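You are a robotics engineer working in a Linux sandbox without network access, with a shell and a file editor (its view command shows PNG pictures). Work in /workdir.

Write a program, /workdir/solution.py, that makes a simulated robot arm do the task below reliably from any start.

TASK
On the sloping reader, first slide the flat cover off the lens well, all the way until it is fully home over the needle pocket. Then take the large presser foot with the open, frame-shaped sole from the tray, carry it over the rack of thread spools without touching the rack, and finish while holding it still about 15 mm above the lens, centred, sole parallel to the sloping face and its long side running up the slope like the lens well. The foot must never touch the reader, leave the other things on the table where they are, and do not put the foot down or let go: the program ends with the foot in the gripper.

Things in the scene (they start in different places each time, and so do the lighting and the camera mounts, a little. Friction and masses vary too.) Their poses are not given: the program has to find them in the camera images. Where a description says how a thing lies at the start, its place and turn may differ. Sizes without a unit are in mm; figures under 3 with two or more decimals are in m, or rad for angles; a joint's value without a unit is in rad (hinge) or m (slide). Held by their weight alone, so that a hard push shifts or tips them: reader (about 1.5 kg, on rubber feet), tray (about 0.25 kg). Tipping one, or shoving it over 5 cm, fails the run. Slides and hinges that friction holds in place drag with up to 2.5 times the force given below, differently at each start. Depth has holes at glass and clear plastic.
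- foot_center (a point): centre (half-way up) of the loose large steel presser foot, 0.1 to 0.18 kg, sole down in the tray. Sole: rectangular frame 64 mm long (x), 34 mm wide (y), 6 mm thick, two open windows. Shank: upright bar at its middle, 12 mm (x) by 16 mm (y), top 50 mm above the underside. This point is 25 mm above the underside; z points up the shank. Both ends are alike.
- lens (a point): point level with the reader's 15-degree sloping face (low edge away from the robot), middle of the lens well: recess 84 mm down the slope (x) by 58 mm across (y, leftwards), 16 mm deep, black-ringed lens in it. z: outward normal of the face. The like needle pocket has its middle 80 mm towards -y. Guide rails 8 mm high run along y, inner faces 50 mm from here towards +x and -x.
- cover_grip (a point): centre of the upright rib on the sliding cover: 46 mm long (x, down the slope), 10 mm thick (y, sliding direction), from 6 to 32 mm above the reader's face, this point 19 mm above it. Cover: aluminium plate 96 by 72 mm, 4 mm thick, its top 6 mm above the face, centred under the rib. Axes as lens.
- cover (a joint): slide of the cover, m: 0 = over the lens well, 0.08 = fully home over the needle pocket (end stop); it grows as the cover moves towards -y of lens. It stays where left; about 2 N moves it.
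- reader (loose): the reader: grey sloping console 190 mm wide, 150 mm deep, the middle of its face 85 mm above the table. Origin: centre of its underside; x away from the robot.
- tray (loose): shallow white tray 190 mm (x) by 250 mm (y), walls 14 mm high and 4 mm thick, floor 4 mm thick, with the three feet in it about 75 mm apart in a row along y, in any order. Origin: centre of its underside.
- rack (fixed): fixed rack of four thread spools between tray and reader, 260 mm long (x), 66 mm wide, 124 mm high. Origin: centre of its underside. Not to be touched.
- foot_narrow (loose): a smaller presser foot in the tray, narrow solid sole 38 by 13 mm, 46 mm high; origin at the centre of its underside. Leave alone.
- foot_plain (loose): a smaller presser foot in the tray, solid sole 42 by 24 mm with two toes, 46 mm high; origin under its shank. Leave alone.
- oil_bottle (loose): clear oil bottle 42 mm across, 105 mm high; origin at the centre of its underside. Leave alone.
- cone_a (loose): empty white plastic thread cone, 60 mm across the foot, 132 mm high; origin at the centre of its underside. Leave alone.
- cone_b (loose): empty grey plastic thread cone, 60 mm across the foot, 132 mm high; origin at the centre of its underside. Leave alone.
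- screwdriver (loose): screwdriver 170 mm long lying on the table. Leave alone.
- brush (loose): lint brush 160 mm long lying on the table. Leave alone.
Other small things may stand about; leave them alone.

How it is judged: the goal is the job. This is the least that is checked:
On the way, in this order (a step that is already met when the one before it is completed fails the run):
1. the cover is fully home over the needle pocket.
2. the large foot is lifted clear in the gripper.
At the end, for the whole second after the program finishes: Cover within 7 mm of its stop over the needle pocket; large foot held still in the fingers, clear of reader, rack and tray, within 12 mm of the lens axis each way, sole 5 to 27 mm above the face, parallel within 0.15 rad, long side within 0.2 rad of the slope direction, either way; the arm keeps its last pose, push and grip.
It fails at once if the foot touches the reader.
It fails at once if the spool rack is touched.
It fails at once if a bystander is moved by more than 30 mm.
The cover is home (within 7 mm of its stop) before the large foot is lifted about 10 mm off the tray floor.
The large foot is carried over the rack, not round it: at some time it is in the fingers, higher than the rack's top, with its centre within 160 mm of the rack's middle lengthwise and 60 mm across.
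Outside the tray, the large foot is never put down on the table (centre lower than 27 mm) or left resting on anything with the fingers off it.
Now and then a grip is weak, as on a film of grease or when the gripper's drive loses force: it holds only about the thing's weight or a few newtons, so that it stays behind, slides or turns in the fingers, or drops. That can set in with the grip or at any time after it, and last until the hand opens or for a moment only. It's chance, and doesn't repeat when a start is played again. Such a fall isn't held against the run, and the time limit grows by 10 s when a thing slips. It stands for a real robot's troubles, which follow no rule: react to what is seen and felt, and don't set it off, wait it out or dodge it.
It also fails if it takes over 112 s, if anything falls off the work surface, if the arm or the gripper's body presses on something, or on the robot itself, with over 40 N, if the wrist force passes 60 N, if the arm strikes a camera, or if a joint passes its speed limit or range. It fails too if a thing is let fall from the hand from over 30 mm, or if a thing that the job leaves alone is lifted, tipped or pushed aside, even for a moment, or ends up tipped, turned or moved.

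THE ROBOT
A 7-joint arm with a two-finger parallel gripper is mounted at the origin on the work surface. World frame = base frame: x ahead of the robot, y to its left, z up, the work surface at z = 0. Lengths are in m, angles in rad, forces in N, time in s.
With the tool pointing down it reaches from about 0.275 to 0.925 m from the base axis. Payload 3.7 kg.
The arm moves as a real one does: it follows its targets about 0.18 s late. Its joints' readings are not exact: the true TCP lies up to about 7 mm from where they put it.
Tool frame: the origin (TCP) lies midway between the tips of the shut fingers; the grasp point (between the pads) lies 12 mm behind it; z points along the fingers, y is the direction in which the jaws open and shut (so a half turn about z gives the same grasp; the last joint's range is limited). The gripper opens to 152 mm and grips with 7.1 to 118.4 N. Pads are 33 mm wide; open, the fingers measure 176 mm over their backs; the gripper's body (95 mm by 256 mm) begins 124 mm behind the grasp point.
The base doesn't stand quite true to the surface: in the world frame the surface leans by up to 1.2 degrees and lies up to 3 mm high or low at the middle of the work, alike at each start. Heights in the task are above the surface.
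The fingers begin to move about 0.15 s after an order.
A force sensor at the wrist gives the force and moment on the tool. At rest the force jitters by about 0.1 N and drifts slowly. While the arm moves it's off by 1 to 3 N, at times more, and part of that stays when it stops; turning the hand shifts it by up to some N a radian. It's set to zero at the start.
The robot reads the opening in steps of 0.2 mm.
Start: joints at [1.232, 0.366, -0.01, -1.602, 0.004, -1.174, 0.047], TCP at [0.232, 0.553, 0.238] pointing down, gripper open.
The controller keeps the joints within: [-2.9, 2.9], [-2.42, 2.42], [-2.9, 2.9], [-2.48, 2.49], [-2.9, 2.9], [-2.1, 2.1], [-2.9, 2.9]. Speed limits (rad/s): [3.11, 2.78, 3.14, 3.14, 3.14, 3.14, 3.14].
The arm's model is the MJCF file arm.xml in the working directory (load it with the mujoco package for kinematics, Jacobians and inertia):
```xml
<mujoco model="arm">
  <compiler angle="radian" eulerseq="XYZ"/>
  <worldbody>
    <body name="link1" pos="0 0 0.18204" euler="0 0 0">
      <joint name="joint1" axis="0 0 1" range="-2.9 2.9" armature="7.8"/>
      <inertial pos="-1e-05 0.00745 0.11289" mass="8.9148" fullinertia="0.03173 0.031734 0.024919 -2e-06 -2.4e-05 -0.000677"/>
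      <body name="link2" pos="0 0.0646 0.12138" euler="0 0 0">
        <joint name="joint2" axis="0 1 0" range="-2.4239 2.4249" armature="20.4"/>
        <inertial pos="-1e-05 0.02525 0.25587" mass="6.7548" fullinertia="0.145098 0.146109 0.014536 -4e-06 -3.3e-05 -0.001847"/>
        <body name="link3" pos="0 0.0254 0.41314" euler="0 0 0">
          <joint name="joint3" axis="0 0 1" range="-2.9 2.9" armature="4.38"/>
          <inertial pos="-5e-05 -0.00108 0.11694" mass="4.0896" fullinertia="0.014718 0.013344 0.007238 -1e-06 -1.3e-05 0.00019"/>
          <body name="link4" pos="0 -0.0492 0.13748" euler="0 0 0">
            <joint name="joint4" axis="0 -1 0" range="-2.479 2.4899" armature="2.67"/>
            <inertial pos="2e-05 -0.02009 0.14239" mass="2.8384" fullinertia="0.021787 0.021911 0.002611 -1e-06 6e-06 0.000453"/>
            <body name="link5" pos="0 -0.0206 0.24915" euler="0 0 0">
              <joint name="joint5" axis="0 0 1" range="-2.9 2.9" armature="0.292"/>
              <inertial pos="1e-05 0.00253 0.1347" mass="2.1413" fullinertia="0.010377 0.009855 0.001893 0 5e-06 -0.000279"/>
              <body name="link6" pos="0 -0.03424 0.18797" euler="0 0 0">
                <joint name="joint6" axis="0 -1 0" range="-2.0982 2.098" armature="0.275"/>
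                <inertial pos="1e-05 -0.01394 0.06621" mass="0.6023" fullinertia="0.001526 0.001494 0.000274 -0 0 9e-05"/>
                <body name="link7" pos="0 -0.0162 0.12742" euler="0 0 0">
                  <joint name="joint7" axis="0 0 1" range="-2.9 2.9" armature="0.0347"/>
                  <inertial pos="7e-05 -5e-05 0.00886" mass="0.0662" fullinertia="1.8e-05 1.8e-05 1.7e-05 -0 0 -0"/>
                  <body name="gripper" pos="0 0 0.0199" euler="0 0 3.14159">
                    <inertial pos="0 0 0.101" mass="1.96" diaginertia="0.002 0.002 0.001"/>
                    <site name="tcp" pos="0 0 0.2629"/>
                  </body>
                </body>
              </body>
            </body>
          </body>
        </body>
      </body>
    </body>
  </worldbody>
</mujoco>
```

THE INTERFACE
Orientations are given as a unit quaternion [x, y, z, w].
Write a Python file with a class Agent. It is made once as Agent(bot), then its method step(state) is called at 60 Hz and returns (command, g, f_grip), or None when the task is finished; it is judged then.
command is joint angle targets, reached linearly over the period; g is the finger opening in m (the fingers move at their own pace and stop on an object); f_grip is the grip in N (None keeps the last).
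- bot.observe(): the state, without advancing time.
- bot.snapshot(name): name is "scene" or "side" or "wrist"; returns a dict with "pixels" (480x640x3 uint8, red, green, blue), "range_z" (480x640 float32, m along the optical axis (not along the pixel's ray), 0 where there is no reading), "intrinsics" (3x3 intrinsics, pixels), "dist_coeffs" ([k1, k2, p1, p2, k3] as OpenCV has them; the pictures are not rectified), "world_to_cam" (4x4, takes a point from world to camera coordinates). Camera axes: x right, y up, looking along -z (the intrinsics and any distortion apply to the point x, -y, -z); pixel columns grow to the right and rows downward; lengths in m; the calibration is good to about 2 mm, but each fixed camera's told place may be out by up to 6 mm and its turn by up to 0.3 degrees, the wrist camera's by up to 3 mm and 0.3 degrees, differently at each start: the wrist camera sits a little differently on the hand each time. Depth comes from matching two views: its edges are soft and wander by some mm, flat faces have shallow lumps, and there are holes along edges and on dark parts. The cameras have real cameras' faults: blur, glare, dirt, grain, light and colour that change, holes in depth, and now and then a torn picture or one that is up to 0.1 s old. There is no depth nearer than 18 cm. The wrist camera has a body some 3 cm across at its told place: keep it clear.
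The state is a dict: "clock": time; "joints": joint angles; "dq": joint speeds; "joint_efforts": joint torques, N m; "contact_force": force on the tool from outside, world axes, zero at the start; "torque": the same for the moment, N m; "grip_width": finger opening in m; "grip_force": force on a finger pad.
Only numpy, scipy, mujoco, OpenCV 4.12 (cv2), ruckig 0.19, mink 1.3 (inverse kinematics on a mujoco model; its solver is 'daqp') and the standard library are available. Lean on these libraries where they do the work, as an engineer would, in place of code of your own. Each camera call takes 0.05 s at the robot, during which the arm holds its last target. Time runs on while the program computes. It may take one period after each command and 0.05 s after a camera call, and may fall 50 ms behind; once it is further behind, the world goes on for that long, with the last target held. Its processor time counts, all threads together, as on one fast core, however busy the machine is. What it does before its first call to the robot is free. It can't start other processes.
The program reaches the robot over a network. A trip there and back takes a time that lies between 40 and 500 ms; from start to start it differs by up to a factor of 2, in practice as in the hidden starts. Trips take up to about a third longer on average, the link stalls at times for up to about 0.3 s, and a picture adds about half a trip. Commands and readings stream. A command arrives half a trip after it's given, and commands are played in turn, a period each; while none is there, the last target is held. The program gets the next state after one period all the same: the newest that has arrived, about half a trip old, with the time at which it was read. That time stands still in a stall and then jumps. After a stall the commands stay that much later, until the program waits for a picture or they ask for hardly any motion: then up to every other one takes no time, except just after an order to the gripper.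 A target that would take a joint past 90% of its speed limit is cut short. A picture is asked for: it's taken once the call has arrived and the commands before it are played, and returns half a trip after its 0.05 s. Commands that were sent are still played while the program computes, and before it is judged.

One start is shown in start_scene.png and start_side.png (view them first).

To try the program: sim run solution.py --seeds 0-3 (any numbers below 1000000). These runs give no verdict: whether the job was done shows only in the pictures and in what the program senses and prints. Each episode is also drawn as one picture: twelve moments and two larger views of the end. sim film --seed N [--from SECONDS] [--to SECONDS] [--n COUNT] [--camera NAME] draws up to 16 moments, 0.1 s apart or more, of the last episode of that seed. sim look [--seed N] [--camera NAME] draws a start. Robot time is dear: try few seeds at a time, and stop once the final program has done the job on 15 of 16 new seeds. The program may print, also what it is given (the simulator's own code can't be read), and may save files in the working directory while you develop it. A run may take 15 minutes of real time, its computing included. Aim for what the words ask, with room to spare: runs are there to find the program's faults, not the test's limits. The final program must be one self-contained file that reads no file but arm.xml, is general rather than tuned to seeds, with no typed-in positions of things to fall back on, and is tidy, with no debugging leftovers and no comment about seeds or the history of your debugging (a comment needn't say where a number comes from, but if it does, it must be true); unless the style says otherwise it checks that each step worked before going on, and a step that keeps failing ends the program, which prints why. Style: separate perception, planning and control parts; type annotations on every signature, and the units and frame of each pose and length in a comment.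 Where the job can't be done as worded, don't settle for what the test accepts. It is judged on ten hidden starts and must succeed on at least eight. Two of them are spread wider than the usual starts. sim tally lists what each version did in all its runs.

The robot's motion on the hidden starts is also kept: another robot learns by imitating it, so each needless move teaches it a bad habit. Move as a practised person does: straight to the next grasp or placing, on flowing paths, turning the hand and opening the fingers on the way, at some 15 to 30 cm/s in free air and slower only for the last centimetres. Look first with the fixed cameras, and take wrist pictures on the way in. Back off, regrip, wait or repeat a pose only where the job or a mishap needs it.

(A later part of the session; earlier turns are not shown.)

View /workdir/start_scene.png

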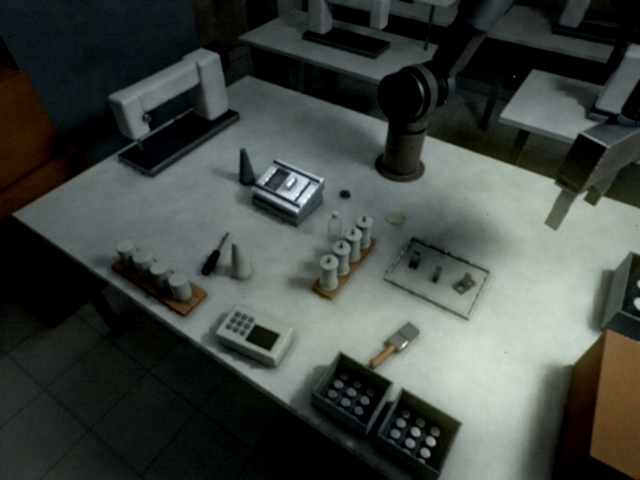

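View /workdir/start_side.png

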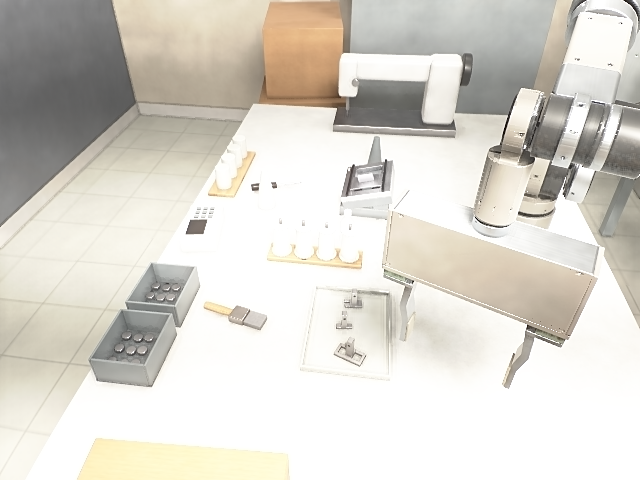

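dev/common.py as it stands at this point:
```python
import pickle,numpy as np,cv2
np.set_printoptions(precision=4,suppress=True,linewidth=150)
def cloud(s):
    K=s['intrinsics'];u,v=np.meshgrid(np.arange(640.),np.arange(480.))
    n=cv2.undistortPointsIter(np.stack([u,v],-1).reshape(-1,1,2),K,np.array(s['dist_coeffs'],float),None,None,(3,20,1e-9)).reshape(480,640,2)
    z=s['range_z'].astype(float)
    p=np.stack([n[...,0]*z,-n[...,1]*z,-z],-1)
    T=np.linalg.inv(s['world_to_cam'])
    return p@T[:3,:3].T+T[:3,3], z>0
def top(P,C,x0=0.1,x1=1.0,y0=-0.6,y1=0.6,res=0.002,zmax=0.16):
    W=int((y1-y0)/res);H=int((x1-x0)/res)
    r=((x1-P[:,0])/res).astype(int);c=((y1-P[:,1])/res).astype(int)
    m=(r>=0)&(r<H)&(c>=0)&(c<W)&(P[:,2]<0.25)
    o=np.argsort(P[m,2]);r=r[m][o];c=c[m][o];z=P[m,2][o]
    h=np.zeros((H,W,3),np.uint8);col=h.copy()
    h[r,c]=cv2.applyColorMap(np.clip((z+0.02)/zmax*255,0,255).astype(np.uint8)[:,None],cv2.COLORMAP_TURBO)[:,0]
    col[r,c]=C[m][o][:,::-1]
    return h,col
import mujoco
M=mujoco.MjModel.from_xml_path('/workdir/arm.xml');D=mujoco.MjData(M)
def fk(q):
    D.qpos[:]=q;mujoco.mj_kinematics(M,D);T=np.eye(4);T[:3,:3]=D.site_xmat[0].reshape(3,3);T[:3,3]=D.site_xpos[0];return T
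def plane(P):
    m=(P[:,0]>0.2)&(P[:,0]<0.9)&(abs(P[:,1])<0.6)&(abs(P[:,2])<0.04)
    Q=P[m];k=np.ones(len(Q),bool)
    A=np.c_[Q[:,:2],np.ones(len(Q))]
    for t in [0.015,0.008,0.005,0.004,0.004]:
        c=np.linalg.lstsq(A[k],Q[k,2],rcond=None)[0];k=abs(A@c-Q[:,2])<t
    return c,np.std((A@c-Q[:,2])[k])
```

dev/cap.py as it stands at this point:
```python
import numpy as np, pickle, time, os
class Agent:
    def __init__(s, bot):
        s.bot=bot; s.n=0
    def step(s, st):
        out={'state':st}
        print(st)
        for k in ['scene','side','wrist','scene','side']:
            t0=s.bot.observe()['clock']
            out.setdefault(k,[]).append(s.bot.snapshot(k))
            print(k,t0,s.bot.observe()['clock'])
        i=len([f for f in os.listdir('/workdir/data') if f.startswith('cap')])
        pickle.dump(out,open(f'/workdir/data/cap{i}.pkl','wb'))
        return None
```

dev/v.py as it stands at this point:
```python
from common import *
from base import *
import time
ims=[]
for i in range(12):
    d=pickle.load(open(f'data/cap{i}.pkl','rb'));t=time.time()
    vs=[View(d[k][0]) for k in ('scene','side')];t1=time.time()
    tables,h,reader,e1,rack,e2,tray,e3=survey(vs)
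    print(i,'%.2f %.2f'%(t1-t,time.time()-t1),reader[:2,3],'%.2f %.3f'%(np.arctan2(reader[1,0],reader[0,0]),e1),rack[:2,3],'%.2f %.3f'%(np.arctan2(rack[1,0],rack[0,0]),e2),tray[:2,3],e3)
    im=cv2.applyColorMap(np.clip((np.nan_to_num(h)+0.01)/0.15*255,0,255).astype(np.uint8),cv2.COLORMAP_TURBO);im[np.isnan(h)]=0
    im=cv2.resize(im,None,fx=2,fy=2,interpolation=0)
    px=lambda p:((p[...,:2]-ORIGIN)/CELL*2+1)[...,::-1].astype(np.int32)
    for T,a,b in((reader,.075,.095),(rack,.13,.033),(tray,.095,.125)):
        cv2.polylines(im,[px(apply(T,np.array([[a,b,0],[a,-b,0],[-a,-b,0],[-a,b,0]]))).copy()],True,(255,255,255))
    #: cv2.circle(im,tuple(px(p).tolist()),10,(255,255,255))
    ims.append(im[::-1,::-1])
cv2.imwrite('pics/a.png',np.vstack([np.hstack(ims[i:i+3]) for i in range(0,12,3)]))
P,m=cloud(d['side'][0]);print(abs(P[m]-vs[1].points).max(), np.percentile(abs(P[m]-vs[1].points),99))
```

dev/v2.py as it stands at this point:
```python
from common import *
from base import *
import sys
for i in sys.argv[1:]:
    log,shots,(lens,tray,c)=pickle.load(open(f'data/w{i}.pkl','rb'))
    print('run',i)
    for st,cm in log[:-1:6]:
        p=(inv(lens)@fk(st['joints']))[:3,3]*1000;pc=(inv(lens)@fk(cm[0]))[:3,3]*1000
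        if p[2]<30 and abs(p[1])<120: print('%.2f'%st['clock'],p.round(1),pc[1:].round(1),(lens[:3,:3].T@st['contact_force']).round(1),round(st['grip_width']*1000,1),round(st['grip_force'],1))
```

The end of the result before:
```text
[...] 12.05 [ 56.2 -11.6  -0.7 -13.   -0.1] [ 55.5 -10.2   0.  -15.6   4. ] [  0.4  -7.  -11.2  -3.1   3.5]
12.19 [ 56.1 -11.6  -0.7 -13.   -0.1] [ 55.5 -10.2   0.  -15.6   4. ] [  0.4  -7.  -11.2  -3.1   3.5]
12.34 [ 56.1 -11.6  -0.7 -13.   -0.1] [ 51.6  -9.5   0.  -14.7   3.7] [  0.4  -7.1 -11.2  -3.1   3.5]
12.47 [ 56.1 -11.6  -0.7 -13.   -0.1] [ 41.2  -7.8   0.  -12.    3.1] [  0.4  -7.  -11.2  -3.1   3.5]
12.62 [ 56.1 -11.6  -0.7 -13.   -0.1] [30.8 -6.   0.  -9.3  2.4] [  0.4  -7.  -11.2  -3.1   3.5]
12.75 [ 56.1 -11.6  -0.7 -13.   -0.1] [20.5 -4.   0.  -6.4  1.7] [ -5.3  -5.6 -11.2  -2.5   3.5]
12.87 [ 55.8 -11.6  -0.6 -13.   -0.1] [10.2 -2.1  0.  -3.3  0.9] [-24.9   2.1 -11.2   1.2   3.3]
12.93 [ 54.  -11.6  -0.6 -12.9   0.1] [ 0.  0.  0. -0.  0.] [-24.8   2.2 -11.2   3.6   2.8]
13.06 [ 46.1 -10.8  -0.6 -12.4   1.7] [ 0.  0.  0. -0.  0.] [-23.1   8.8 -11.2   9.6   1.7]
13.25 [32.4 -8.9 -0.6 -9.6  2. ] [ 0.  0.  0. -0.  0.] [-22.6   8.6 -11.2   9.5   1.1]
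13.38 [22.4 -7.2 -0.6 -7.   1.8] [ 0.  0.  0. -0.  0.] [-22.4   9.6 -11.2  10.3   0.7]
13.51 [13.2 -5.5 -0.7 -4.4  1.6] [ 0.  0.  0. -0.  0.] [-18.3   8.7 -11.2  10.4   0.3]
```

```bash
cd /workdir; cat > solution.py <<'E'
"""Slide the reader's cover home, then hold the large presser foot over the lens.

Units: metres, radians, newtons, seconds.  A pose is a 4x4 matrix that takes points from
a thing's own frame to the world (base) frame, unless its comment names another frame.
Own frames:
  table  the world frame, tilted and shifted onto the work surface (z = height above it)
  lens   middle of the lens well, level with the face; x down the slope, z out of the face
  foot   centre of the sole's underside; x along the sole, z up the shank
  tool   TCP; z along the fingers, y across the jaws
"""
from __future__ import annotations

from dataclasses import dataclass
from typing import Any, Callable, Generator, Sequence

import cv2
import mink
import mujoco
import numpy as np
import ruckig
from numpy.linalg import inv, norm
from scipy.optimize import least_squares
from scipy.spatial.transform import Rotation

Array = np.ndarray
Command = tuple[Array, float, float]  # joint targets (rad), opening (m), grip (N)
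Steps = Generator[Command, None, Any]

PERIOD = 1 / 60  # s

# Sizes of things, m.
SLOPE = np.radians(15)  # rad, of the reader's face
FACE_HEIGHT = 0.085  # middle of the face above the table
COVER_TRAVEL = 0.080  # along -y of the lens frame
RIB_THICKNESS = 0.010
TRAY_HALF = np.array([0.095, 0.125])  # x, y in the tray's frame
TRAY_FLOOR = 0.004  # above the table
SOLE_HALF = np.array([0.032, 0.017])  # x, y in the foot frame
SOLE_THICKNESS = 0.006
SHANK_HALF = np.array([0.006, 0.008])  # x, y in the foot frame
FOOT_HEIGHT = 0.050


class Failure(Exception):
    """A step kept failing; the message says which."""


def pose(position: Sequence[float] = (0, 0, 0), rotvec: Sequence[float] = (0, 0, 0)) -> Array:
    """Pose from a position (m) and a rotation vector (rad) in the same parent frame."""
    matrix = np.eye(4)
    matrix[:3, :3] = Rotation.from_rotvec(rotvec).as_matrix()
    matrix[:3, 3] = position
    return matrix


def transform(frame: Array, points: Array) -> Array:
    """Points (..., 3; m) taken from a pose's own frame to its parent frame."""
    return points @ frame[:3, :3].T + frame[:3, 3]


def rotation_between(a: Array, b: Array) -> Array:
    """Rotation vector (rad, in a's frame) that turns pose a like pose b."""
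    return Rotation.from_matrix(a[:3, :3].T @ b[:3, :3]).as_rotvec()


DOWN = pose(rotvec=(np.pi, 0, 0))  # a tool pointing along -z of its parent frame
HALF_TURN = pose(rotvec=(0, 0, np.pi))


# ======================================================================================
# Perception
# ======================================================================================

class View:
    """One picture, with its depth as points (m, world frame)."""

    def __init__(self, shot: dict[str, Any]) -> None:
        self.intrinsics = np.asarray(shot["intrinsics"], float)
        self.distortion = np.asarray(shot["dist_coeffs"], float)
        self.camera = inv(shot["world_to_cam"]) @ DOWN  # pose, OpenCV's axes
        self.gray = cv2.cvtColor(shot["pixels"], cv2.COLOR_RGB2GRAY).astype(np.float32)
        depth = shot["range_z"]
        rays = cv2.initInverseRectificationMap(
            self.intrinsics, self.distortion, None, np.eye(3), depth.shape[::-1], cv2.CV_32FC2)[0]
        z = depth[depth > 0][:, None]
        self.points = transform(self.camera, np.hstack([rays[depth > 0] * z, z]))

    def photo(self, plane: Array, grid: Grid) -> Array:
        """Gray picture of the xy plane of a pose, resampled on a grid in that plane."""
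        in_camera = inv(self.camera) @ plane
        cell_to_plane = np.array([[0, grid.cell, grid.corner[0]], [grid.cell, 0, grid.corner[1]], [0, 0, 1]])
        cell_to_ray = in_camera[:3, [0, 1, 3]] @ cell_to_plane
        maps = cv2.initUndistortRectifyMap(
            self.intrinsics, self.distortion, inv(cell_to_ray), np.eye(3), grid.shape[::-1], cv2.CV_32FC1)
        return cv2.remap(self.gray, *maps, cv2.INTER_LINEAR, borderMode=cv2.BORDER_REPLICATE)


class Grid:
    """Square cells over the xy plane of some frame (m); rows run along x, columns along y."""

    def __init__(self, centre: Sequence[float], half: Sequence[float], cell: float) -> None:
        count = np.round(np.asarray(half) / cell).astype(int)
        self.cell = cell
        self.corner = np.asarray(centre) - count * cell
        self.shape = (int(2 * count[0] + 1), int(2 * count[1] + 1))

    def coordinates(self, yaw: float = 0.0) -> tuple[Array, Array]:
        """Each cell's x and y (m) in axes turned by yaw (rad)."""
        x, y = self.corner[:, None, None] + self.cell * np.indices(self.shape)
        return np.cos(yaw) * x + np.sin(yaw) * y, np.cos(yaw) * y - np.sin(yaw) * x

    def heights(self, points: Array, mean: bool = False) -> Array:
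        """Highest (or mean) z (m) of the points in each cell; NaN where there are none."""
        cells = np.round((points[:, :2] - self.corner) / self.cell).astype(int)
        inside = ((cells >= 0) & (cells < self.shape)).all(axis=1)
        index, z = np.ravel_multi_index(cells[inside].T, self.shape), points[inside, 2]
        count = np.bincount(index, minlength=np.prod(self.shape))
        if mean:
            value = np.bincount(index, z, count.size) / np.maximum(count, 1)
        else:
            value = np.full(count.size, -np.inf)
            np.maximum.at(value, index, z)
        return np.where(count > 0, value, np.nan).reshape(self.shape).astype(np.float32)

    def best_match(self, score: Callable[[float], Array], yaws: Array) -> tuple[Array, float]:
        """Pose (in the grid's frame) of the cell and yaw (rad) that score highest, and the score."""
        scores = np.array([score(yaw) for yaw in yaws])
        turn, *cell = np.unravel_index(scores.argmax(), scores.shape)
        return pose((*(self.corner + self.cell * np.array(cell)), 0), (0, 0, yaws[turn])), float(scores.max())


def correlate(image: Array, kernel: Array) -> Array:
    """Sum of the image weighted by the kernel centred on each cell."""
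    return cv2.filter2D(image.astype(np.float32), -1, kernel.astype(np.float32), borderType=cv2.BORDER_CONSTANT)


def outside(x: Array, y: Array, half: Sequence[float]) -> Array:
    """How far (m) x, y lie outside a centred rectangle; negative inside it."""
    return np.maximum(abs(x) - half[0], abs(y) - half[1])


def fit_table(points: Array) -> Array:
    """Pose of the table frame, from points (m, world frame) that mostly lie on the table."""
    near = points[::7]
    near = near[(norm(near[:, :2], axis=1) < 0.9) & (near[:, 0] > 0.1) & (abs(near[:, 2]) < 0.04)]
    basis = np.c_[near[:, :2], np.ones(len(near))]
    level = np.ones(len(near), bool)
    for tolerance in (0.012, 0.007, 0.005, 0.004, 0.003, 0.003):
        plane = np.linalg.lstsq(basis[level], near[level, 2], rcond=None)[0]
        level = abs(basis @ plane - near[:, 2]) < tolerance
    return pose((0, 0, plane[2]), (plane[1], -plane[0], 0))


# ---- The whole table, from the fixed cameras -----------------------------------------

WORKSPACE = Grid((0.52, 0.0), (0.40, 0.72), 0.006)  # table frame


@dataclass
class Layout:
    """Poses of the things, good to about a centimetre, and the table's relief."""

    table: Array
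    lens: Array
    rack: Array
    tray: Array
    foot: Array
    relief: Array  # m above the table, on WORKSPACE


def reader_relief(x: Array, y: Array) -> Array:
    """Height (m) at x, y (m, reader's frame), with bare table around; NaN where unsure."""
    edge = outside(x, y, (0.075, 0.095))
    return np.select([edge < -0.005, (edge > 0.01) & (edge < 0.025)],
                     [FACE_HEIGHT + 0.003 - np.tan(SLOPE) * x, 0.0], np.nan)


def rack_relief(x: Array, y: Array) -> Array:
    """Height (m) at x, y (m, rack's frame), with bare table around; NaN where unsure."""
    edge = outside(x, y, (0.130, 0.033))
    spool = (np.hypot(x % 0.062 - 0.031, y) < 0.018) & (edge < 0)
    return np.select([spool, (edge > 0.006) & (edge < 0.022)], [0.11, 0.0], np.nan)


def find_relief(relief: Array, shape: Callable[[Array, Array], Array], yaws: Array) -> tuple[Array, float]:
    """Pose (table frame) at which a shape fits the relief best, and the RMS misfit (m)."""
    unseen = 0.035  # m of misfit charged for a cell without depth
    seen, height = np.isfinite(relief), np.nan_to_num(relief)
    window = Grid((0, 0), (0.16, 0.16), WORKSPACE.cell)

    def score(yaw: float) -> Array:
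        model = shape(*window.coordinates(yaw))
        known, model = np.isfinite(model), np.nan_to_num(model)
        squares = (correlate(height ** 2 - seen * unseen ** 2, known) - 2 * correlate(height, model)
                   + correlate(seen, model ** 2))
        return -squares / known.sum() - unseen ** 2

    found, best = WORKSPACE.best_match(score, yaws)
    return found, float(np.sqrt(max(-best, 0.0)))


def find_tray(points: Array) -> tuple[Array, float]:
    """Pose of the tray among points (both in the table frame), and its correlation."""
    low = np.nan_to_num(WORKSPACE.heights(np.minimum(points, (np.inf, np.inf, 0.012)), mean=True))
    window = Grid((0, 0), (0.14, 0.16), WORKSPACE.cell)
    margins = [(size // 2, size // 2) for size in window.shape]

    def score(yaw: float) -> Array:
        x, y = window.coordinates(yaw)
        edge = outside(x, y, TRAY_HALF - 0.002)
        floor, rim, feet = edge < 0, np.exp(-(edge / 0.006) ** 2), outside(x, y, (0.04, 0.09)) < 0
        model = (floor + rim + 0.5 * feet).astype(np.float32)
        return np.pad(cv2.matchTemplate(low, model, cv2.TM_CCOEFF_NORMED), margins)

    return WORKSPACE.best_match(score, np.arange(-0.6, 0.61, 0.1))


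def find_sole_outline(views: Sequence[View], trays: Sequence[Array]) -> Array:
    """Pose (tray's frame) of the large foot by its outline; trays: the tray's pose in each view."""
    grid = Grid((0, 0), TRAY_HALF, 0.0016)
    window = Grid((0, 0), (0.04, 0.04), grid.cell)
    inside = outside(*grid.coordinates(), TRAY_HALF) < -0.012
    edges = []  # edge directions as doubled angles, so that dark and glaring steel look alike
    for view, tray in zip(views, trays):
        photo = view.photo(tray @ pose((0, 0, TRAY_FLOOR + SOLE_THICKNESS)), grid)
        photo = cv2.GaussianBlur(photo, (0, 0), 0.8)
        slope = cv2.Sobel(photo, -1, 0, 1) + 1j * cv2.Sobel(photo, -1, 1, 0)
        faint = np.percentile(abs(slope[inside]), 88) + 1e-3
        edges.append(inside * slope ** 2 / (abs(slope) ** 2 + faint ** 2))

    def score(yaw: float) -> Array:
        x, y = window.coordinates(yaw)
        on_outline = np.exp(-(outside(x, y, SOLE_HALF) / 0.0016) ** 2)
        model = on_outline * np.sign(abs(x) - SOLE_HALF[0] - abs(y) + SOLE_HALF[1])
        matches = [correlate((edge * np.exp(-2j * yaw)).real, model) for edge in edges]
        return sum(match + cv2.dilate(match, np.ones((11, 11))) for match in matches)

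    return grid.best_match(score, np.arange(0, np.pi, np.pi / 24))[0] @ pose((0, 0, TRAY_FLOOR))


def survey(views: Sequence[View]) -> Layout | None:
    """The layout seen in the fixed cameras' views, or None if a thing is missing."""
    tables = [fit_table(view.points) for view in views]
    points = np.vstack([transform(inv(table), view.points) for table, view in zip(tables, views)])
    points = points[(points[:, 2] > -0.02) & (points[:, 2] < 0.2)]
    relief = WORKSPACE.heights(points)
    reader, reader_misfit = find_relief(relief, reader_relief, np.arange(-0.7, 0.71, 0.1))
    rack, rack_misfit = find_relief(relief, rack_relief, np.arange(-0.45, 0.46, 0.15))
    tray, tray_match = find_tray(points)
    if max(reader_misfit, rack_misfit) > 0.034 or tray_match < 0.4:
        return None
    foot = tray @ find_sole_outline(views, [table @ tray for table in tables])
    table = pose(np.mean(tables, axis=0)[:3, 3], Rotation.from_matrix(np.mean(tables, axis=0)[:3, :3]).as_rotvec())
    lens = reader @ pose((0, COVER_TRAVEL / 2, FACE_HEIGHT), (0, SLOPE, 0))
    return Layout(table, table @ lens, table @ rack, table @ tray, table @ foot, relief)


# ---- The reader, from the wrist camera -----------------------------------------------

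BEYOND_FACE = -0.02  # m, lens frame: anything lower counts as this low


def face_height(x: Array, y: Array, cover: float, blur: float) -> Array:
    """Height above the face at x, y (m, lens frame), with the cover slid by `cover` (m)."""

    def patch(dx: Array, dy: Array, half: tuple[float, float]) -> Array:
        return np.clip(0.5 - outside(dx, dy, half) / blur, 0, 1)

    wells = patch(x, y, (0.042, 0.029)) + patch(x, y + COVER_TRAVEL, (0.042, 0.029))
    z = 0.008 * patch(abs(x) - 0.054, y, (0.004, 1.0)) - 0.016 * wells
    z += (0.006 - z) * patch(x, y + cover, (0.048, 0.036))
    z += 0.026 * patch(x, y + cover, (0.023, RIB_THICKNESS / 2))
    return z + (BEYOND_FACE - z) * (1 - patch(x, y + COVER_TRAVEL / 2, (0.075, 0.095)))


def fit_reader(view: View, guess: Array) -> tuple[Array, float] | None:
    """Pose of the lens and the cover's slide (m), from a wrist view and a guess of that pose."""
    lens, cover = guess, None

    def misfit(change: Array, points: Array, blur: float) -> Array:
        x, y, z = transform(inv(pose(change[:3], change[3:6])), points).T
        return np.maximum(z, BEYOND_FACE) - face_height(x, y, change[6], blur)

    for blur in (0.016, 0.008, 0.004):
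        points, eye = transform(inv(lens), view.points[::3]), transform(inv(lens), view.camera[:3, 3])
        sunk = points[:, 2] < 0  # these are judged where their ray crosses the face
        points[sunk, :2] += (eye[:2] - points[sunk, :2]) * (points[sunk, 2:] / (points[sunk, 2:] - eye[2]))
        centred = outside(points[:, 0], points[:, 1] + COVER_TRAVEL / 2, (0.075, 0.095))
        points = points[(centred < 0.02) & (points[:, 2] < 0.042)]
        if cover is None:
            rib = points[(outside(points[:, 0], points[:, 1] + COVER_TRAVEL / 2, (0.025, 0.06)) < 0)
                         & (points[:, 2] > 0.022)]
            if len(rib) < 20:
                return None
            cover = -np.median(rib[:, 1])
        fit = least_squares(misfit, np.r_[np.zeros(6), cover], args=(points[::1 + len(points) // 4000], blur),
                            loss="cauchy", f_scale=blur / 2, x_scale=[1, 1, 1, 12, 12, 12, 1], max_nfev=8, ftol=1e-3)
        lens, cover = lens @ pose(fit.x[:3], fit.x[3:6]), float(fit.x[6])
    return (lens, cover) if np.mean(abs(fit.fun) < 0.003) > 0.7 else None


# ---- The large foot, from the wrist camera -------------------------------------------

def foot_distance(points: Array) -> Array:
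    """Signed distance (m) of points (m, foot frame) from the foot's surface."""
    x, y, z = points.T
    frame = np.maximum(outside(x, y, SOLE_HALF), -outside(abs(x) - 0.016, y, (0.0085, 0.009)))
    sole = np.maximum(frame, abs(z - SOLE_THICKNESS / 2) - SOLE_THICKNESS / 2)
    shank = np.maximum(outside(x, y, SHANK_HALF), abs(z - FOOT_HEIGHT / 2) - FOOT_HEIGHT / 2)
    return np.minimum(sole, shank)


def foot_body() -> Array:
    """Points (m, foot frame) that fill the foot, a millimetre apart."""
    lattice = np.mgrid[-31.5:32, -16.5:17, 0.5:50].reshape(3, -1).T / 1000
    return lattice[foot_distance(lattice) < 0]


FOOT_BODY = foot_body()


def refine_foot(points: Array, guess: Array, slack: Sequence[float]) -> tuple[Array, int]:
    """Foot pose fitted to points (m; same frame as the guess), and how many points lie on it.

    slack: how far the guess may be out along (m) and about (rad) the foot's axes.
    """
    local = transform(inv(guess), points)
    local = local[foot_distance(local) < 0.006]
    if len(local) < 30:
        return guess, 0

    def misfit(change: Array) -> Array:
        distance = foot_distance(transform(inv(pose(change[:3], change[3:])), local))
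        return np.r_[np.arctan(distance / 0.0015), change / slack]

    fit = least_squares(misfit, np.zeros(6), x_scale=np.array([1, 1, 1, 40, 40, 40]) / 1000, max_nfev=15, ftol=1e-3)
    return guess @ pose(fit.x[:3], fit.x[3:]), int(np.sum(abs(fit.fun[:-6]) < 0.7))


def find_resting_foot(view: View, floor: Array, rests: Sequence[Array]) -> tuple[Array, float]:
    """Pose of the large foot near the origin of the floor's pose, and its match (1 at best).

    rests: the ways in which the foot may rest, as poses in the frame of the floor under it.
    """
    points = transform(inv(floor), view.points)
    points = points[(outside(points[:, 0], points[:, 1], (0.2, 0.2)) < 0) & (points[:, 2] < 0.065)]
    close = points[outside(points[:, 0], points[:, 1], (0.06, 0.06)) < 0]
    floor_level = np.percentile(close[:, 2], 40) if len(close) else 0.0
    points[:, 2] -= floor_level
    grid, window = Grid((0, 0), (0.18, 0.18), 0.002), Grid((0, 0), (0.056, 0.056), 0.002)
    relief = grid.heights(points, mean=True)
    levels = ((0.003, 0.7), (0.020, 0.3))  # height (m), weight
    above = [np.nan_to_num(np.sign(relief - level)) for level, _ in levels]
    matches = []
    for rest in rests:
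        body = transform(rest, FOOT_BODY[::3])

        def score(yaw: float, body: Array = body) -> Array:
            model = window.heights(transform(pose(rotvec=(0, 0, yaw)), body))
            total = np.zeros(grid.shape)
            for (level, weight), seen in zip(levels, above):
                solid = (model > level).astype(np.uint8)
                around = cv2.dilate(solid, np.ones((7, 7))) - solid
                total += weight / 2 * correlate(seen, solid / solid.sum() - around / around.sum())
            return total

        span = np.pi if rest[2, 2] > 0.99 else 2 * np.pi
        found, match = grid.best_match(score, np.arange(0, span, np.pi / 24))
        matches.append((match, found @ rest))
    match, found = max(matches, key=lambda entry: entry[0])
    found, _ = refine_foot(points[points[:, 2] > 0.004], found, (0.003, 0.003, 0.0003, 0.002, 0.002, 0.1))
    return floor @ pose((0, 0, floor_level)) @ found, match


def find_held_foot(view: View, tool: Array, expected: Array) -> Array | None:
    """Pose (tool frame) of the foot in the fingers, which may have slid or turned from `expected`."""
    points = transform(inv(tool), view.points)
    x, y, z = points.T
    beside_fingers = (z > 0.004) | (abs(x) > 0.021) | (abs(y) < 0.004)
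    points = points[beside_fingers & (abs(x) < 0.06) & (abs(y) < 0.022) & (z > -0.03) & (z < 0.062)]
    if len(points) < 100:
        return None
    sample = points[::1 + len(points) // 300]
    pivot = pose((0, 0, -0.012))
    shifts = np.array([(dx, 0, dz) for dx in np.arange(-0.012, 0.0121, 0.003) for dz in np.arange(-0.006, 0.031, 0.002)])
    best_count, best = -1.0, expected
    for turn in np.arange(-0.7, 0.71, 0.07):
        turned = pivot @ pose(rotvec=(0, turn, 0)) @ inv(pivot) @ expected
        distance = foot_distance(transform(inv(turned), (sample - shifts[:, None]).reshape(-1, 3)))
        counts = np.exp(-(distance / 0.0015) ** 2).reshape(len(shifts), -1).sum(axis=1)
        if counts.max() > best_count:
            best_count, best = counts.max(), pose(shifts[counts.argmax()]) @ turned
    found, count = refine_foot(points, best, (0.005, 0.003, 0.005, 0.003, 0.1, 0.003))
    return found if count > 150 else None


# ======================================================================================
# Planning
# ======================================================================================

FREE_SPEED = 0.28  # m/s, in free air
NEAR_SPEED = 0.10  # m/s, for the last centimetres
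CRUISE_HEIGHT = 0.195  # m, TCP above the table: the sole then clears the rack by 5 cm
OPENING = 0.038  # m, between the pads, for both the rib and the shank
GRASP = pose((0, 0, 0.018)) @ DOWN  # tool pose in the foot frame
HOLD_HEIGHT = 0.015  # m, sole above the face at the end
LOOK_HEIGHT = 0.050  # m, sole above the face for the picture before that


@dataclass
class Waypoint:
    """A tool pose, the speed on the way to it (m/s) and how early its corner is cut (m)."""

    tool: Array
    speed: float = FREE_SPEED
    blend: float = 0.0


class Path:
    """A rounded polyline of tool poses, with a speed limit along it."""

    TURN_LENGTH = 0.18  # m of path that a radian of turning counts for
    ACCELERATION = 0.6  # m/s^2, in bends and ahead of slower stretches

    def __init__(self, start: Array, waypoints: Sequence[Waypoint]) -> None:
        self.start = start
        corners = np.array([np.r_[tool[:3, 3], self.TURN_LENGTH * rotation_between(start, tool)]
                            for tool in [start, *(point.tool for point in waypoints)]])
        knots, speeds = [corners[0]], []
        for index, point in enumerate(waypoints[:-1], 1):
            corner, back, ahead = corners[index], knots[-1] - corners[index], corners[index + 1] - corners[index]
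            share = 0.5 if waypoints[index].blend else 0.95
            entry = corner + back * min(0.95, point.blend / (norm(back) + 1e-9))
            leave = corner + ahead * min(share, point.blend / (norm(ahead) + 1e-9))
            for t in np.linspace(0, 1, 41):
                knots.append((1 - t) ** 2 * entry + 2 * t * (1 - t) * corner + t ** 2 * leave)
                speeds.append(point.speed if t <= 0.5 else waypoints[index].speed)
        self.knots = np.array([*knots, corners[-1]])
        speeds.append(waypoints[-1].speed)
        chords = np.diff(self.knots, axis=0)
        lengths = norm(chords, axis=1) + 1e-9
        self.arc = np.r_[0, np.cumsum(lengths)]  # m along the path at each knot
        bends = norm(np.diff(chords / lengths[:, None], axis=0), axis=1) / np.minimum(lengths[1:], lengths[:-1])
        in_bends = np.maximum(np.sqrt(self.ACCELERATION / (bends + 1e-9)), 0.02)
        self.leg_speeds = np.array(speeds)
        self.knot_speeds = np.r_[np.inf, np.minimum(self.leg_speeds[1:], in_bends), np.inf]

    def tool(self, distance: float) -> Array:
        """Tool pose at a distance (m) along the path."""
        point = np.array([np.interp(distance, self.arc, column) for column in self.knots.T])
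        tool = self.start @ pose(rotvec=point[3:] / self.TURN_LENGTH)
        tool[:3, 3] = point[:3]
        return tool

    def speed_limit(self, distance: float) -> float:
        """Highest speed (m/s) at a distance (m) that still lets the hand slow for what follows."""
        leg = min(np.searchsorted(self.arc, distance, side="right"), len(self.leg_speeds)) - 1
        room = np.maximum(self.arc[leg + 1:] - distance, 0)
        return min(self.leg_speeds[leg], np.sqrt(self.knot_speeds[leg + 1:] ** 2 + 2 * self.ACCELERATION * room).min())


def at_height(tool: Array, table: Array, height: float) -> Array:
    """The tool pose moved straight up or down to a height (m) above the table."""
    return pose(table[:3, 2] * (height - (inv(table) @ tool)[2, 3])) @ tool


def travel(start: Array, goal: Array, table: Array) -> list[Waypoint]:
    """From one tool pose to another in one sweep, above everything on the table."""
    rise = []
    if (inv(table) @ start)[2, 3] < CRUISE_HEIGHT - 0.01:
        rise = [Waypoint(at_height(start, table, CRUISE_HEIGHT), blend=0.08)]
    return [*rise, Waypoint(at_height(goal, table, CRUISE_HEIGHT), blend=0.08), Waypoint(goal)]


def over_lens(lens: Array, y: float, height: float) -> Array:
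    """Tool pose square to the face, with the TCP at y and height (m, lens frame)."""
    return lens @ pose((0, y, height)) @ DOWN


def cover_stroke(lens: Array, cover: float) -> list[Waypoint]:
    """Down astride the rib, then one pad pushes the cover from its slide (m) to the stop.

    The reader grips the table hardly harder than the cover drags, so the pad sinks along
    the rib all the way: its friction then presses the reader down instead of lifting it.
    """
    gap = (OPENING - RIB_THICKNESS) / 2  # m, from a pad to the rib midway between the pads
    touch, home = -cover - gap, -COVER_TRAVEL - gap  # TCP's y, lens frame
    return [Waypoint(over_lens(lens, -cover + 0.006, 0.028), 0.15, 0.012),
            Waypoint(over_lens(lens, min(touch, home + 0.006), 0.0175), 0.09, 0.002) if touch < home + 0.006
            else Waypoint(over_lens(lens, home + 0.006, 0.0175), 0.09, 0.002),
            Waypoint(over_lens(lens, home - 0.005, 0.013), 0.02)]


def cover_release(lens: Array) -> list[Waypoint]:
    """Off the rib of the cover at its stop, and up clear of it."""
    return [Waypoint(over_lens(lens, -COVER_TRAVEL + 0.002, 0.017), 0.15, 0.008),
            Waypoint(over_lens(lens, -COVER_TRAVEL + 0.006, 0.065), blend=0.02)]


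def facing_forward(foot: Array) -> Array:
    """The foot's pose with whichever end points away from the robot as its +x."""
    return foot if foot[0, 0] >= 0 else foot @ HALF_TURN


def carry(start: Array, goal: Array, layout: Layout) -> list[Waypoint]:
    """From the grasp to the goal (tool poses), crossing the rack well within its length."""
    route = travel(start, goal, layout.table)
    a, b = (inv(layout.rack) @ start)[:3, 3], (inv(layout.rack) @ goal)[:3, 3]
    if a[1] * b[1] < 0:
        share = a[1] / (a[1] - b[1])
        along = a[0] + share * (b[0] - a[0])  # m from the rack's middle
        if abs(along) > 0.11:
            crossing = start @ pose(rotvec=share * rotation_between(start, goal))
            crossing[:3, 3] = transform(layout.rack, np.array([np.sign(along) * 0.10, 0, CRUISE_HEIGHT]))
            route.insert(-2, Waypoint(crossing, blend=0.1))
    return route


# ======================================================================================
# Control
# ======================================================================================

LIGHT_GRIP = 7.1  # N
FIRM_GRIP = 45.0  # N
STOP_FORCE = 6.0  # N on the pushing pad: more than the cover can drag with
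BUMP_FORCE = 25.0  # N at the wrist: the hand has run into something
TRIES = 4


class Arm:
    """Streams joint and finger targets; its generators yield one command per period."""

    def __init__(self, bot: Any) -> None:
        model = mujoco.MjModel.from_xml_path("arm.xml")
        self.configuration = mink.Configuration(model)
        self.reach = mink.FrameTask("tcp", "site", position_cost=1.0, orientation_cost=0.5, lm_damping=1e-3)
        self.elbow_up = mink.PostureTask(model, cost=np.array([0, 0, 0.02, 0, 0, 0, 0]) + 1e-4, gain=0.02)
        self.elbow_up.set_target(np.zeros(model.nq))
        self.limits = [mink.ConfigurationLimit(model, min_distance_from_limits=0.05),
                       mink.VelocityLimit(model, {model.joint(i).name: 2.0 for i in range(model.njnt)})]
        self.bot = bot
        self.state = bot.observe()
        self.joints = np.array(self.state["joints"])  # rad, last target
        self.tool = self.forward(self.joints)  # pose, last target
        self.opening, self.grip = OPENING, LIGHT_GRIP

    def forward(self, joints: Array) -> Array:
        """Tool pose at some joint angles (rad)."""
        self.configuration.update(joints)
        return self.configuration.get_transform_frame_to_world("tcp", "site").as_matrix()

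    def aim(self, tool: Array) -> Command:
        """The command for a tool pose one period on from the last."""
        self.configuration.update(self.joints)
        self.reach.set_target(mink.SE3.from_matrix(tool))
        speeds = mink.solve_ik(self.configuration, [self.reach, self.elbow_up], PERIOD, "daqp", limits=self.limits)
        self.joints, self.tool = self.configuration.integrate(speeds, PERIOD), tool
        return self.joints, self.opening, self.grip

    def follow(self, waypoints: Sequence[Waypoint], until: Callable[[], bool] = lambda: False) -> Steps:
        """Move along the waypoints; returns True if `until` came true and ended the move."""
        path = Path(self.tool, waypoints)
        timing, now, after = ruckig.Ruckig(1, PERIOD), ruckig.InputParameter(1), ruckig.OutputParameter(1)
        now.target_position, now.max_acceleration, now.max_jerk = [path.arc[-1]], [0.9], [9.0]
        stopped, result = False, ruckig.Result.Working
        while result == ruckig.Result.Working:
            if not stopped and until():
                stopped, now.control_interface = True, ruckig.ControlInterface.Velocity
            now.max_velocity = [path.speed_limit(now.current_position[0] + 0.08 * now.current_velocity[0])]
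            result = timing.update(now, after)
            after.pass_to_input(now)
            yield self.aim(path.tool(after.new_position[0]))
        return stopped

    def wait(self, seconds: float, until: Callable[[], bool] = lambda: False) -> Steps:
        """Hold the pose for a time (s); returns True if `until` came true before it ran out."""
        for _ in range(round(seconds / PERIOD)):
            if until():
                return True
            yield self.joints, self.opening, self.grip
        return False

    def look(self) -> Steps:
        """Let the lagging arm arrive; returns the wrist camera's view and the tool's pose."""
        yield from self.wait(0.15)
        shot = self.bot.snapshot("wrist")
        self.state = self.bot.observe()
        return View(shot), self.forward(self.state["joints"])

    def bumped(self) -> bool:
        """Whether the wrist feels much more than the work needs."""
        return norm(self.state["contact_force"]) > BUMP_FORCE

    def empty(self) -> bool:
        """Whether the fingers have shut further than the shank allows."""
        return self.state["grip_width"] < 0.009


class Job:
    """The task's steps in order, each checked before the next."""

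    def __init__(self, arm: Arm) -> None:
        self.arm = arm

    def run(self) -> Steps:
        """The whole job."""
        self.layout = self.look_around()
        departure = yield from self.slide_cover()
        for _ in range(TRIES):
            yield from self.pick_foot(departure)
            if (yield from self.present_foot()):
                return
            departure = []
        raise Failure("the foot kept slipping")

    def look_around(self) -> Layout:
        """Find everything with the fixed cameras."""
        for _ in range(TRIES):
            layout = survey([View(self.arm.bot.snapshot(name)) for name in ("scene", "side")])
            if layout:
                return layout
        raise Failure("the fixed cameras do not show the reader, the rack and the tray")

    def measure_cover(self) -> Steps:
        """Update the lens pose from a wrist picture; returns the cover's slide (m)."""
        for _ in range(TRIES):
            view, _ = yield from self.arm.look()
            found = fit_reader(view, self.layout.lens)
            if found:
                self.layout.lens, cover = found
                return cover
        raise Failure("the wrist camera does not show the reader")

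    def slide_cover(self) -> Steps:
        """Push the cover home; returns the waypoints that still lead the hand off it."""
        arm, layout = self.arm, self.layout

        def at_stop() -> bool:
            return 2 * arm.state["grip_force"] > STOP_FORCE and self.pad_slide() > COVER_TRAVEL - 0.004

        yield from arm.follow(travel(arm.tool, over_lens(layout.lens, -0.002, 0.07), layout.table))
        for _ in range(TRIES):
            cover = yield from self.measure_cover()
            print("cover", cover)
            if cover > COVER_TRAVEL - 0.002:
                return []
            yield from arm.follow(cover_stroke(layout.lens, cover), until=lambda: at_stop() or arm.bumped())
            if (yield from arm.wait(0.0 if arm.bumped() else 1.0, until=at_stop)):
                return cover_release(layout.lens)
            yield from arm.follow(cover_release(layout.lens))
        raise Failure("the cover does not go home")

    def pad_slide(self) -> float:
        """The cover's slide (m) if its rib is against the pushing pad."""
        y = (inv(self.layout.lens) @ self.arm.forward(self.arm.state["joints"]))[1, 3]
        return -y - (self.arm.state["grip_width"] - RIB_THICKNESS) / 2

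    def pick_foot(self, departure: list[Waypoint]) -> Steps:
        arm, layout = self.arm, self.layout
        arm.opening = OPENING
        hover = facing_forward(layout.foot) @ pose((0, 0, 0.095)) @ DOWN
        yield from arm.follow(departure + travel(departure[-1].tool if departure else arm.tool, hover, layout.table))
        view, _ = yield from arm.look()
        foot, match = find_resting_foot(view, layout.foot, [np.eye(4)])
        print("foot", match, (inv(layout.foot) @ foot)[:3, 3], rotation_between(layout.foot, foot))
        if match < 0.5:
            raise Failure("no foot")
        layout.foot = foot
        grasp = min((foot @ GRASP, foot @ HALF_TURN @ GRASP), key=lambda tool: norm(rotation_between(arm.tool, tool)))
        yield from arm.follow([Waypoint(grasp @ pose((0, 0, -0.055)), 0.2, 0.015), Waypoint(grasp, NEAR_SPEED)])
        arm.opening, arm.grip = 0.0, FIRM_GRIP
        yield from arm.wait(2.0, until=lambda: arm.state["grip_force"] > FIRM_GRIP / 2 or arm.empty())
        print("grip", arm.state["grip_width"], arm.state["grip_force"])

    def present_foot(self) -> Steps:
        arm, layout = self.arm, self.layout
        held = inv(GRASP)
        goal = layout.lens @ pose((0, 0, LOOK_HEIGHT)) @ GRASP
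        if (yield from arm.follow(carry(arm.tool, goal, layout), until=arm.empty)):
            yield from arm.wait(1.0)
            for name in ("wrist", "scene", "side"):
                arm.bot.snapshot(name)
            raise Failure("lost")
        for _ in range(TRIES):
            view, tool = yield from arm.look()
            held, reader = find_held_foot(view, tool, inv(GRASP)), fit_reader(view, layout.lens)
            if held is None or reader is None:
                print("unseen", held is None, reader is None)
                continue
            print("reader shift", (inv(layout.lens) @ reader[0])[:3, 3], "cover", reader[1])
            layout.lens = reader[0]
            target = layout.lens @ pose((0, 0, HOLD_HEIGHT))
            error = inv(target) @ tool @ held
            print("held", (GRASP @ held)[:3, 3], rotation_between(inv(GRASP), held), "error", error[:3, 3], rotation_between(np.eye(4), error))
            if norm(error[:3, 3]) < 0.005 and norm(rotation_between(np.eye(4), error)) < 0.07:
                return True
            yield from arm.follow([Waypoint(target @ inv(held), 0.07)])
        raise Failure("no")


class Agent:
    """Runs the job, one command per call."""

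    def __init__(self, bot: Any) -> None:
        cv2.setNumThreads(1)
        self.arm = Arm(bot)
        self.steps = Job(self.arm).run()

    def step(self, state: dict[str, Any]) -> Command | None:
        """The next command, or None once the job is done or given up."""
        self.arm.state = state
        try:
            return next(self.steps, None)
        except Failure as failure:
            print(f"Giving up: {failure}.")
            return None
E
cat > dev/t1.py <<'E'
import sys;sys.path.insert(0,'/workdir')
from common import *
from solution import *
import time
ims=[]
for i in range(12):
    d=pickle.load(open(f'data/cap{i}.pkl','rb'))
    for j in (0,1):
        t=time.time();vs=[View(d[k][j]) for k in ('scene','side')];L=survey(vs);t=time.time()-t
        f=inv(L.tray)@L.foot;print(i,'%.2f'%t,f[:2,3],np.arctan2(f[1,0],f[0,0]).round(2),L.lens[:3,3])
    g=Grid((0,0),(.11,.14),.0008);im=cv2.cvtColor(vs[1].photo(fit_table(vs[1].points)@inv(L.table)@L.tray@pose((0,0,.01)),g).astype(np.uint8),8)
    c=transform(f,np.array([[1,1,0],[1,-1,0],[-1,-1,0],[-1,1,0]])*[.032,.017,0])
    cv2.polylines(im,[((c[:,:2]-g.corner)/g.cell)[:,::-1].astype(np.int32).copy()],True,(0,0,255));ims.append(im)
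cv2.imwrite('pics/a.png',np.vstack([np.hstack(ims[i:i+4]) for i in range(0,12,4)]))
for i in range(2,5):
    log,shots,(lens,tray,c)=pickle.load(open(f'data/w{i}.pkl','rb'))
    v=View(shots[-1][1]);t=time.time();f,m=find_resting_foot(v,tray,[np.eye(4)]);print(m,(inv(tray)@f)[:3,3],rotation_between(tray,f),time.time()-t)
    for k in (2,3):
      for off in [np.eye(4),pose((.015,-.012,.008),(0,0,.1)),pose((-.015,.015,-.008),(0,0,-.1))]:
        v=View(shots[k][1]);t=time.time();r=fit_reader(v,lens@off);print('  ',r and ((inv(lens)@r[0])[:3,3],rotation_between(lens,r[0]),r[1]),time.time()-t)
E
OMP_NUM_THREADS=1 python dev/t1.py
```

View /workdir/pics/a.png

```text
0 0.51 [-0.024   0.0752] 2.75 [ 0.4331 -0.1539  0.0792]
0 0.46 [-0.024   0.0736] 2.75 [ 0.4391 -0.1539  0.0793]
1 0.48 [0.0304 0.0032] 1.57 [ 0.5128 -0.1958  0.0766]
1 0.46 [0.0304 0.0032] 1.57 [ 0.5129 -0.1958  0.0765]
2 0.49 [0.0016 0.0784] -0.0 [ 0.4205 -0.2025  0.0766]
2 0.50 [0.008  0.0784] -0.0 [ 0.4244 -0.2035  0.0764]
3 0.48 [ 0.0064 -0.072 ] 3.01 [ 0.4786 -0.2611  0.0818]
3 0.43 [ 0.    -0.072] 3.01 [ 0.4786 -0.2671  0.0816]
4 0.51 [-0.008  -0.0704] 3.01 [ 0.4387 -0.3463  0.0751]
4 0.51 [0.0576 0.0816] 1.7 [ 0.4387 -0.3403  0.0754]
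5 0.51 [-0.0224 -0.0672] 0.79 [ 0.4329 -0.2977  0.0828]
5 0.51 [-0.0224 -0.0672] 0.79 [ 0.4269 -0.2976  0.0831]
6 0.45 [-0.0016 -0.0608] 3.01 [ 0.4507 -0.1063  0.084 ]
6 0.36 [-0.0016 -0.0608] 3.01 [ 0.4507 -0.1003  0.0842]
7 0.53 [-0.0304 -0.0064] 0.26 [ 0.4525 -0.3036  0.0804]
7 0.49 [-0.0256 -0.0048] 0.13 [ 0.4585 -0.3036  0.0802]
8 0.51 [-0.0032  0.088 ] 2.88 [ 0.4627 -0.2074  0.0826]
8 0.49 [-0.0032  0.088 ] 2.88 [ 0.4667 -0.2072  0.0827]
9 0.49 [0.0432 0.0576] 2.23 [ 0.4488 -0.1958  0.0749]
9 0.51 [0.0432 0.0576] 2.23 [ 0.4488 -0.1958  0.0746]
10 0.49 [-0.0192  0.088 ] 0.13 [ 0.5308 -0.3576  0.0786]
10 0.48 [-0.0192  0.088 ] 0.13 [ 0.5368 -0.3576  0.0784]
11 0.40 [ 0.0048 -0.0768] -0.0 [ 0.4767 -0.3278  0.0761]
11 0.42 [ 0.0048 -0.0768] 0.0 [ 0.4767 -0.3278  0.0757]
0.5724491029977798 [-0.0305  0.0697 -0.0007] [0.0017 0.0009 2.7733] 0.17761611938476562
   (array([ 0.0001, -0.0001, -0.0001]), array([-0.0002, -0.0009, -0.0013]), 0.01548381058962412) 0.058464765548706055
   (array([ 0.0001, -0.0001, -0.0001]), array([-0.0006, -0.0018, -0.0004]), 0.015510086319215275) 0.07661318778991699
   (array([ 0.0001,  0.0001, -0.0001]), array([-0.0005, -0.0015, -0.0008]), 0.015820711637048967) 0.07763218879699707
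   (array([ 0.0007, -0.0033,  0.0005]), array([ 0.0014, -0.0016,  0.0035]), 0.07939343166828854) 0.06473469734191895
   (array([ 0.0007, -0.0032,  0.0005]), array([ 0.0019, -0.002 ,  0.0041]), 0.07938555562911952) 0.07447266578674316
   (array([ 0.0006, -0.0033,  0.0006]), array([ 0.0021, -0.0013,  0.0044]), 0.0793668293366777) 0.07897114753723145
0.680891364812851 [-0.0059  0.0692  0.0019] [-0.0009  0.0022 -0.0227] 0.17047548294067383
   (array([-0.0001,  0.0002, -0.0001]), array([0.0009, 0.    , 0.0009]), 0.012996767324220417) 0.062102556228637695
   (array([-0.0001,  0.0001, -0.    ]), array([0.0004, 0.0003, 0.0012]), 0.01304700575320619) 0.08626556396484375
   (array([-0.0001,  0.0002, -0.0001]), array([0.0004, 0.0001, 0.0008]), 0.012971925266629944) 0.07106685638427734
   (array([ 0.0027, -0.0211,  0.0009]), array([ 0.0075, -0.    , -0.0034]), 0.06536678580175678) 0.07561588287353516
   (array([ 0.0027, -0.0206,  0.0008]), array([ 0.0056,  0.0002, -0.0029]), 0.06595730749855472) 0.0757591724395752
   None 0.09170079231262207
0.7506429553031921 [-0.0118 -0.0737  0.0017] [0.0037 0.0009 2.9977] 0.17116141319274902
   (array([-0.0001,  0.0003, -0.    ]), array([-0.001,  0.001,  0.001]), 0.013159607292794619) 0.06338214874267578
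   (array([-0.    ,  0.0006, -0.    ]), array([-0.0004,  0.001 ,  0.    ]), 0.013469944949054933) 0.08565974235534668
   (array([-0.0002,  0.0003, -0.    ]), array([-0.001 ,  0.0014,  0.0023]), 0.013210494143010381) 0.07528066635131836
   (array([ 0.0005, -0.0023,  0.0006]), array([0.0027, 0.0014, 0.0034]), 0.0792800470515224) 0.05802035331726074
   (array([ 0.0005, -0.002 ,  0.0006]), array([0.0029, 0.0007, 0.0031]), 0.07946857377870357) 0.08209991455078125
   None 0.10886311531066895
```

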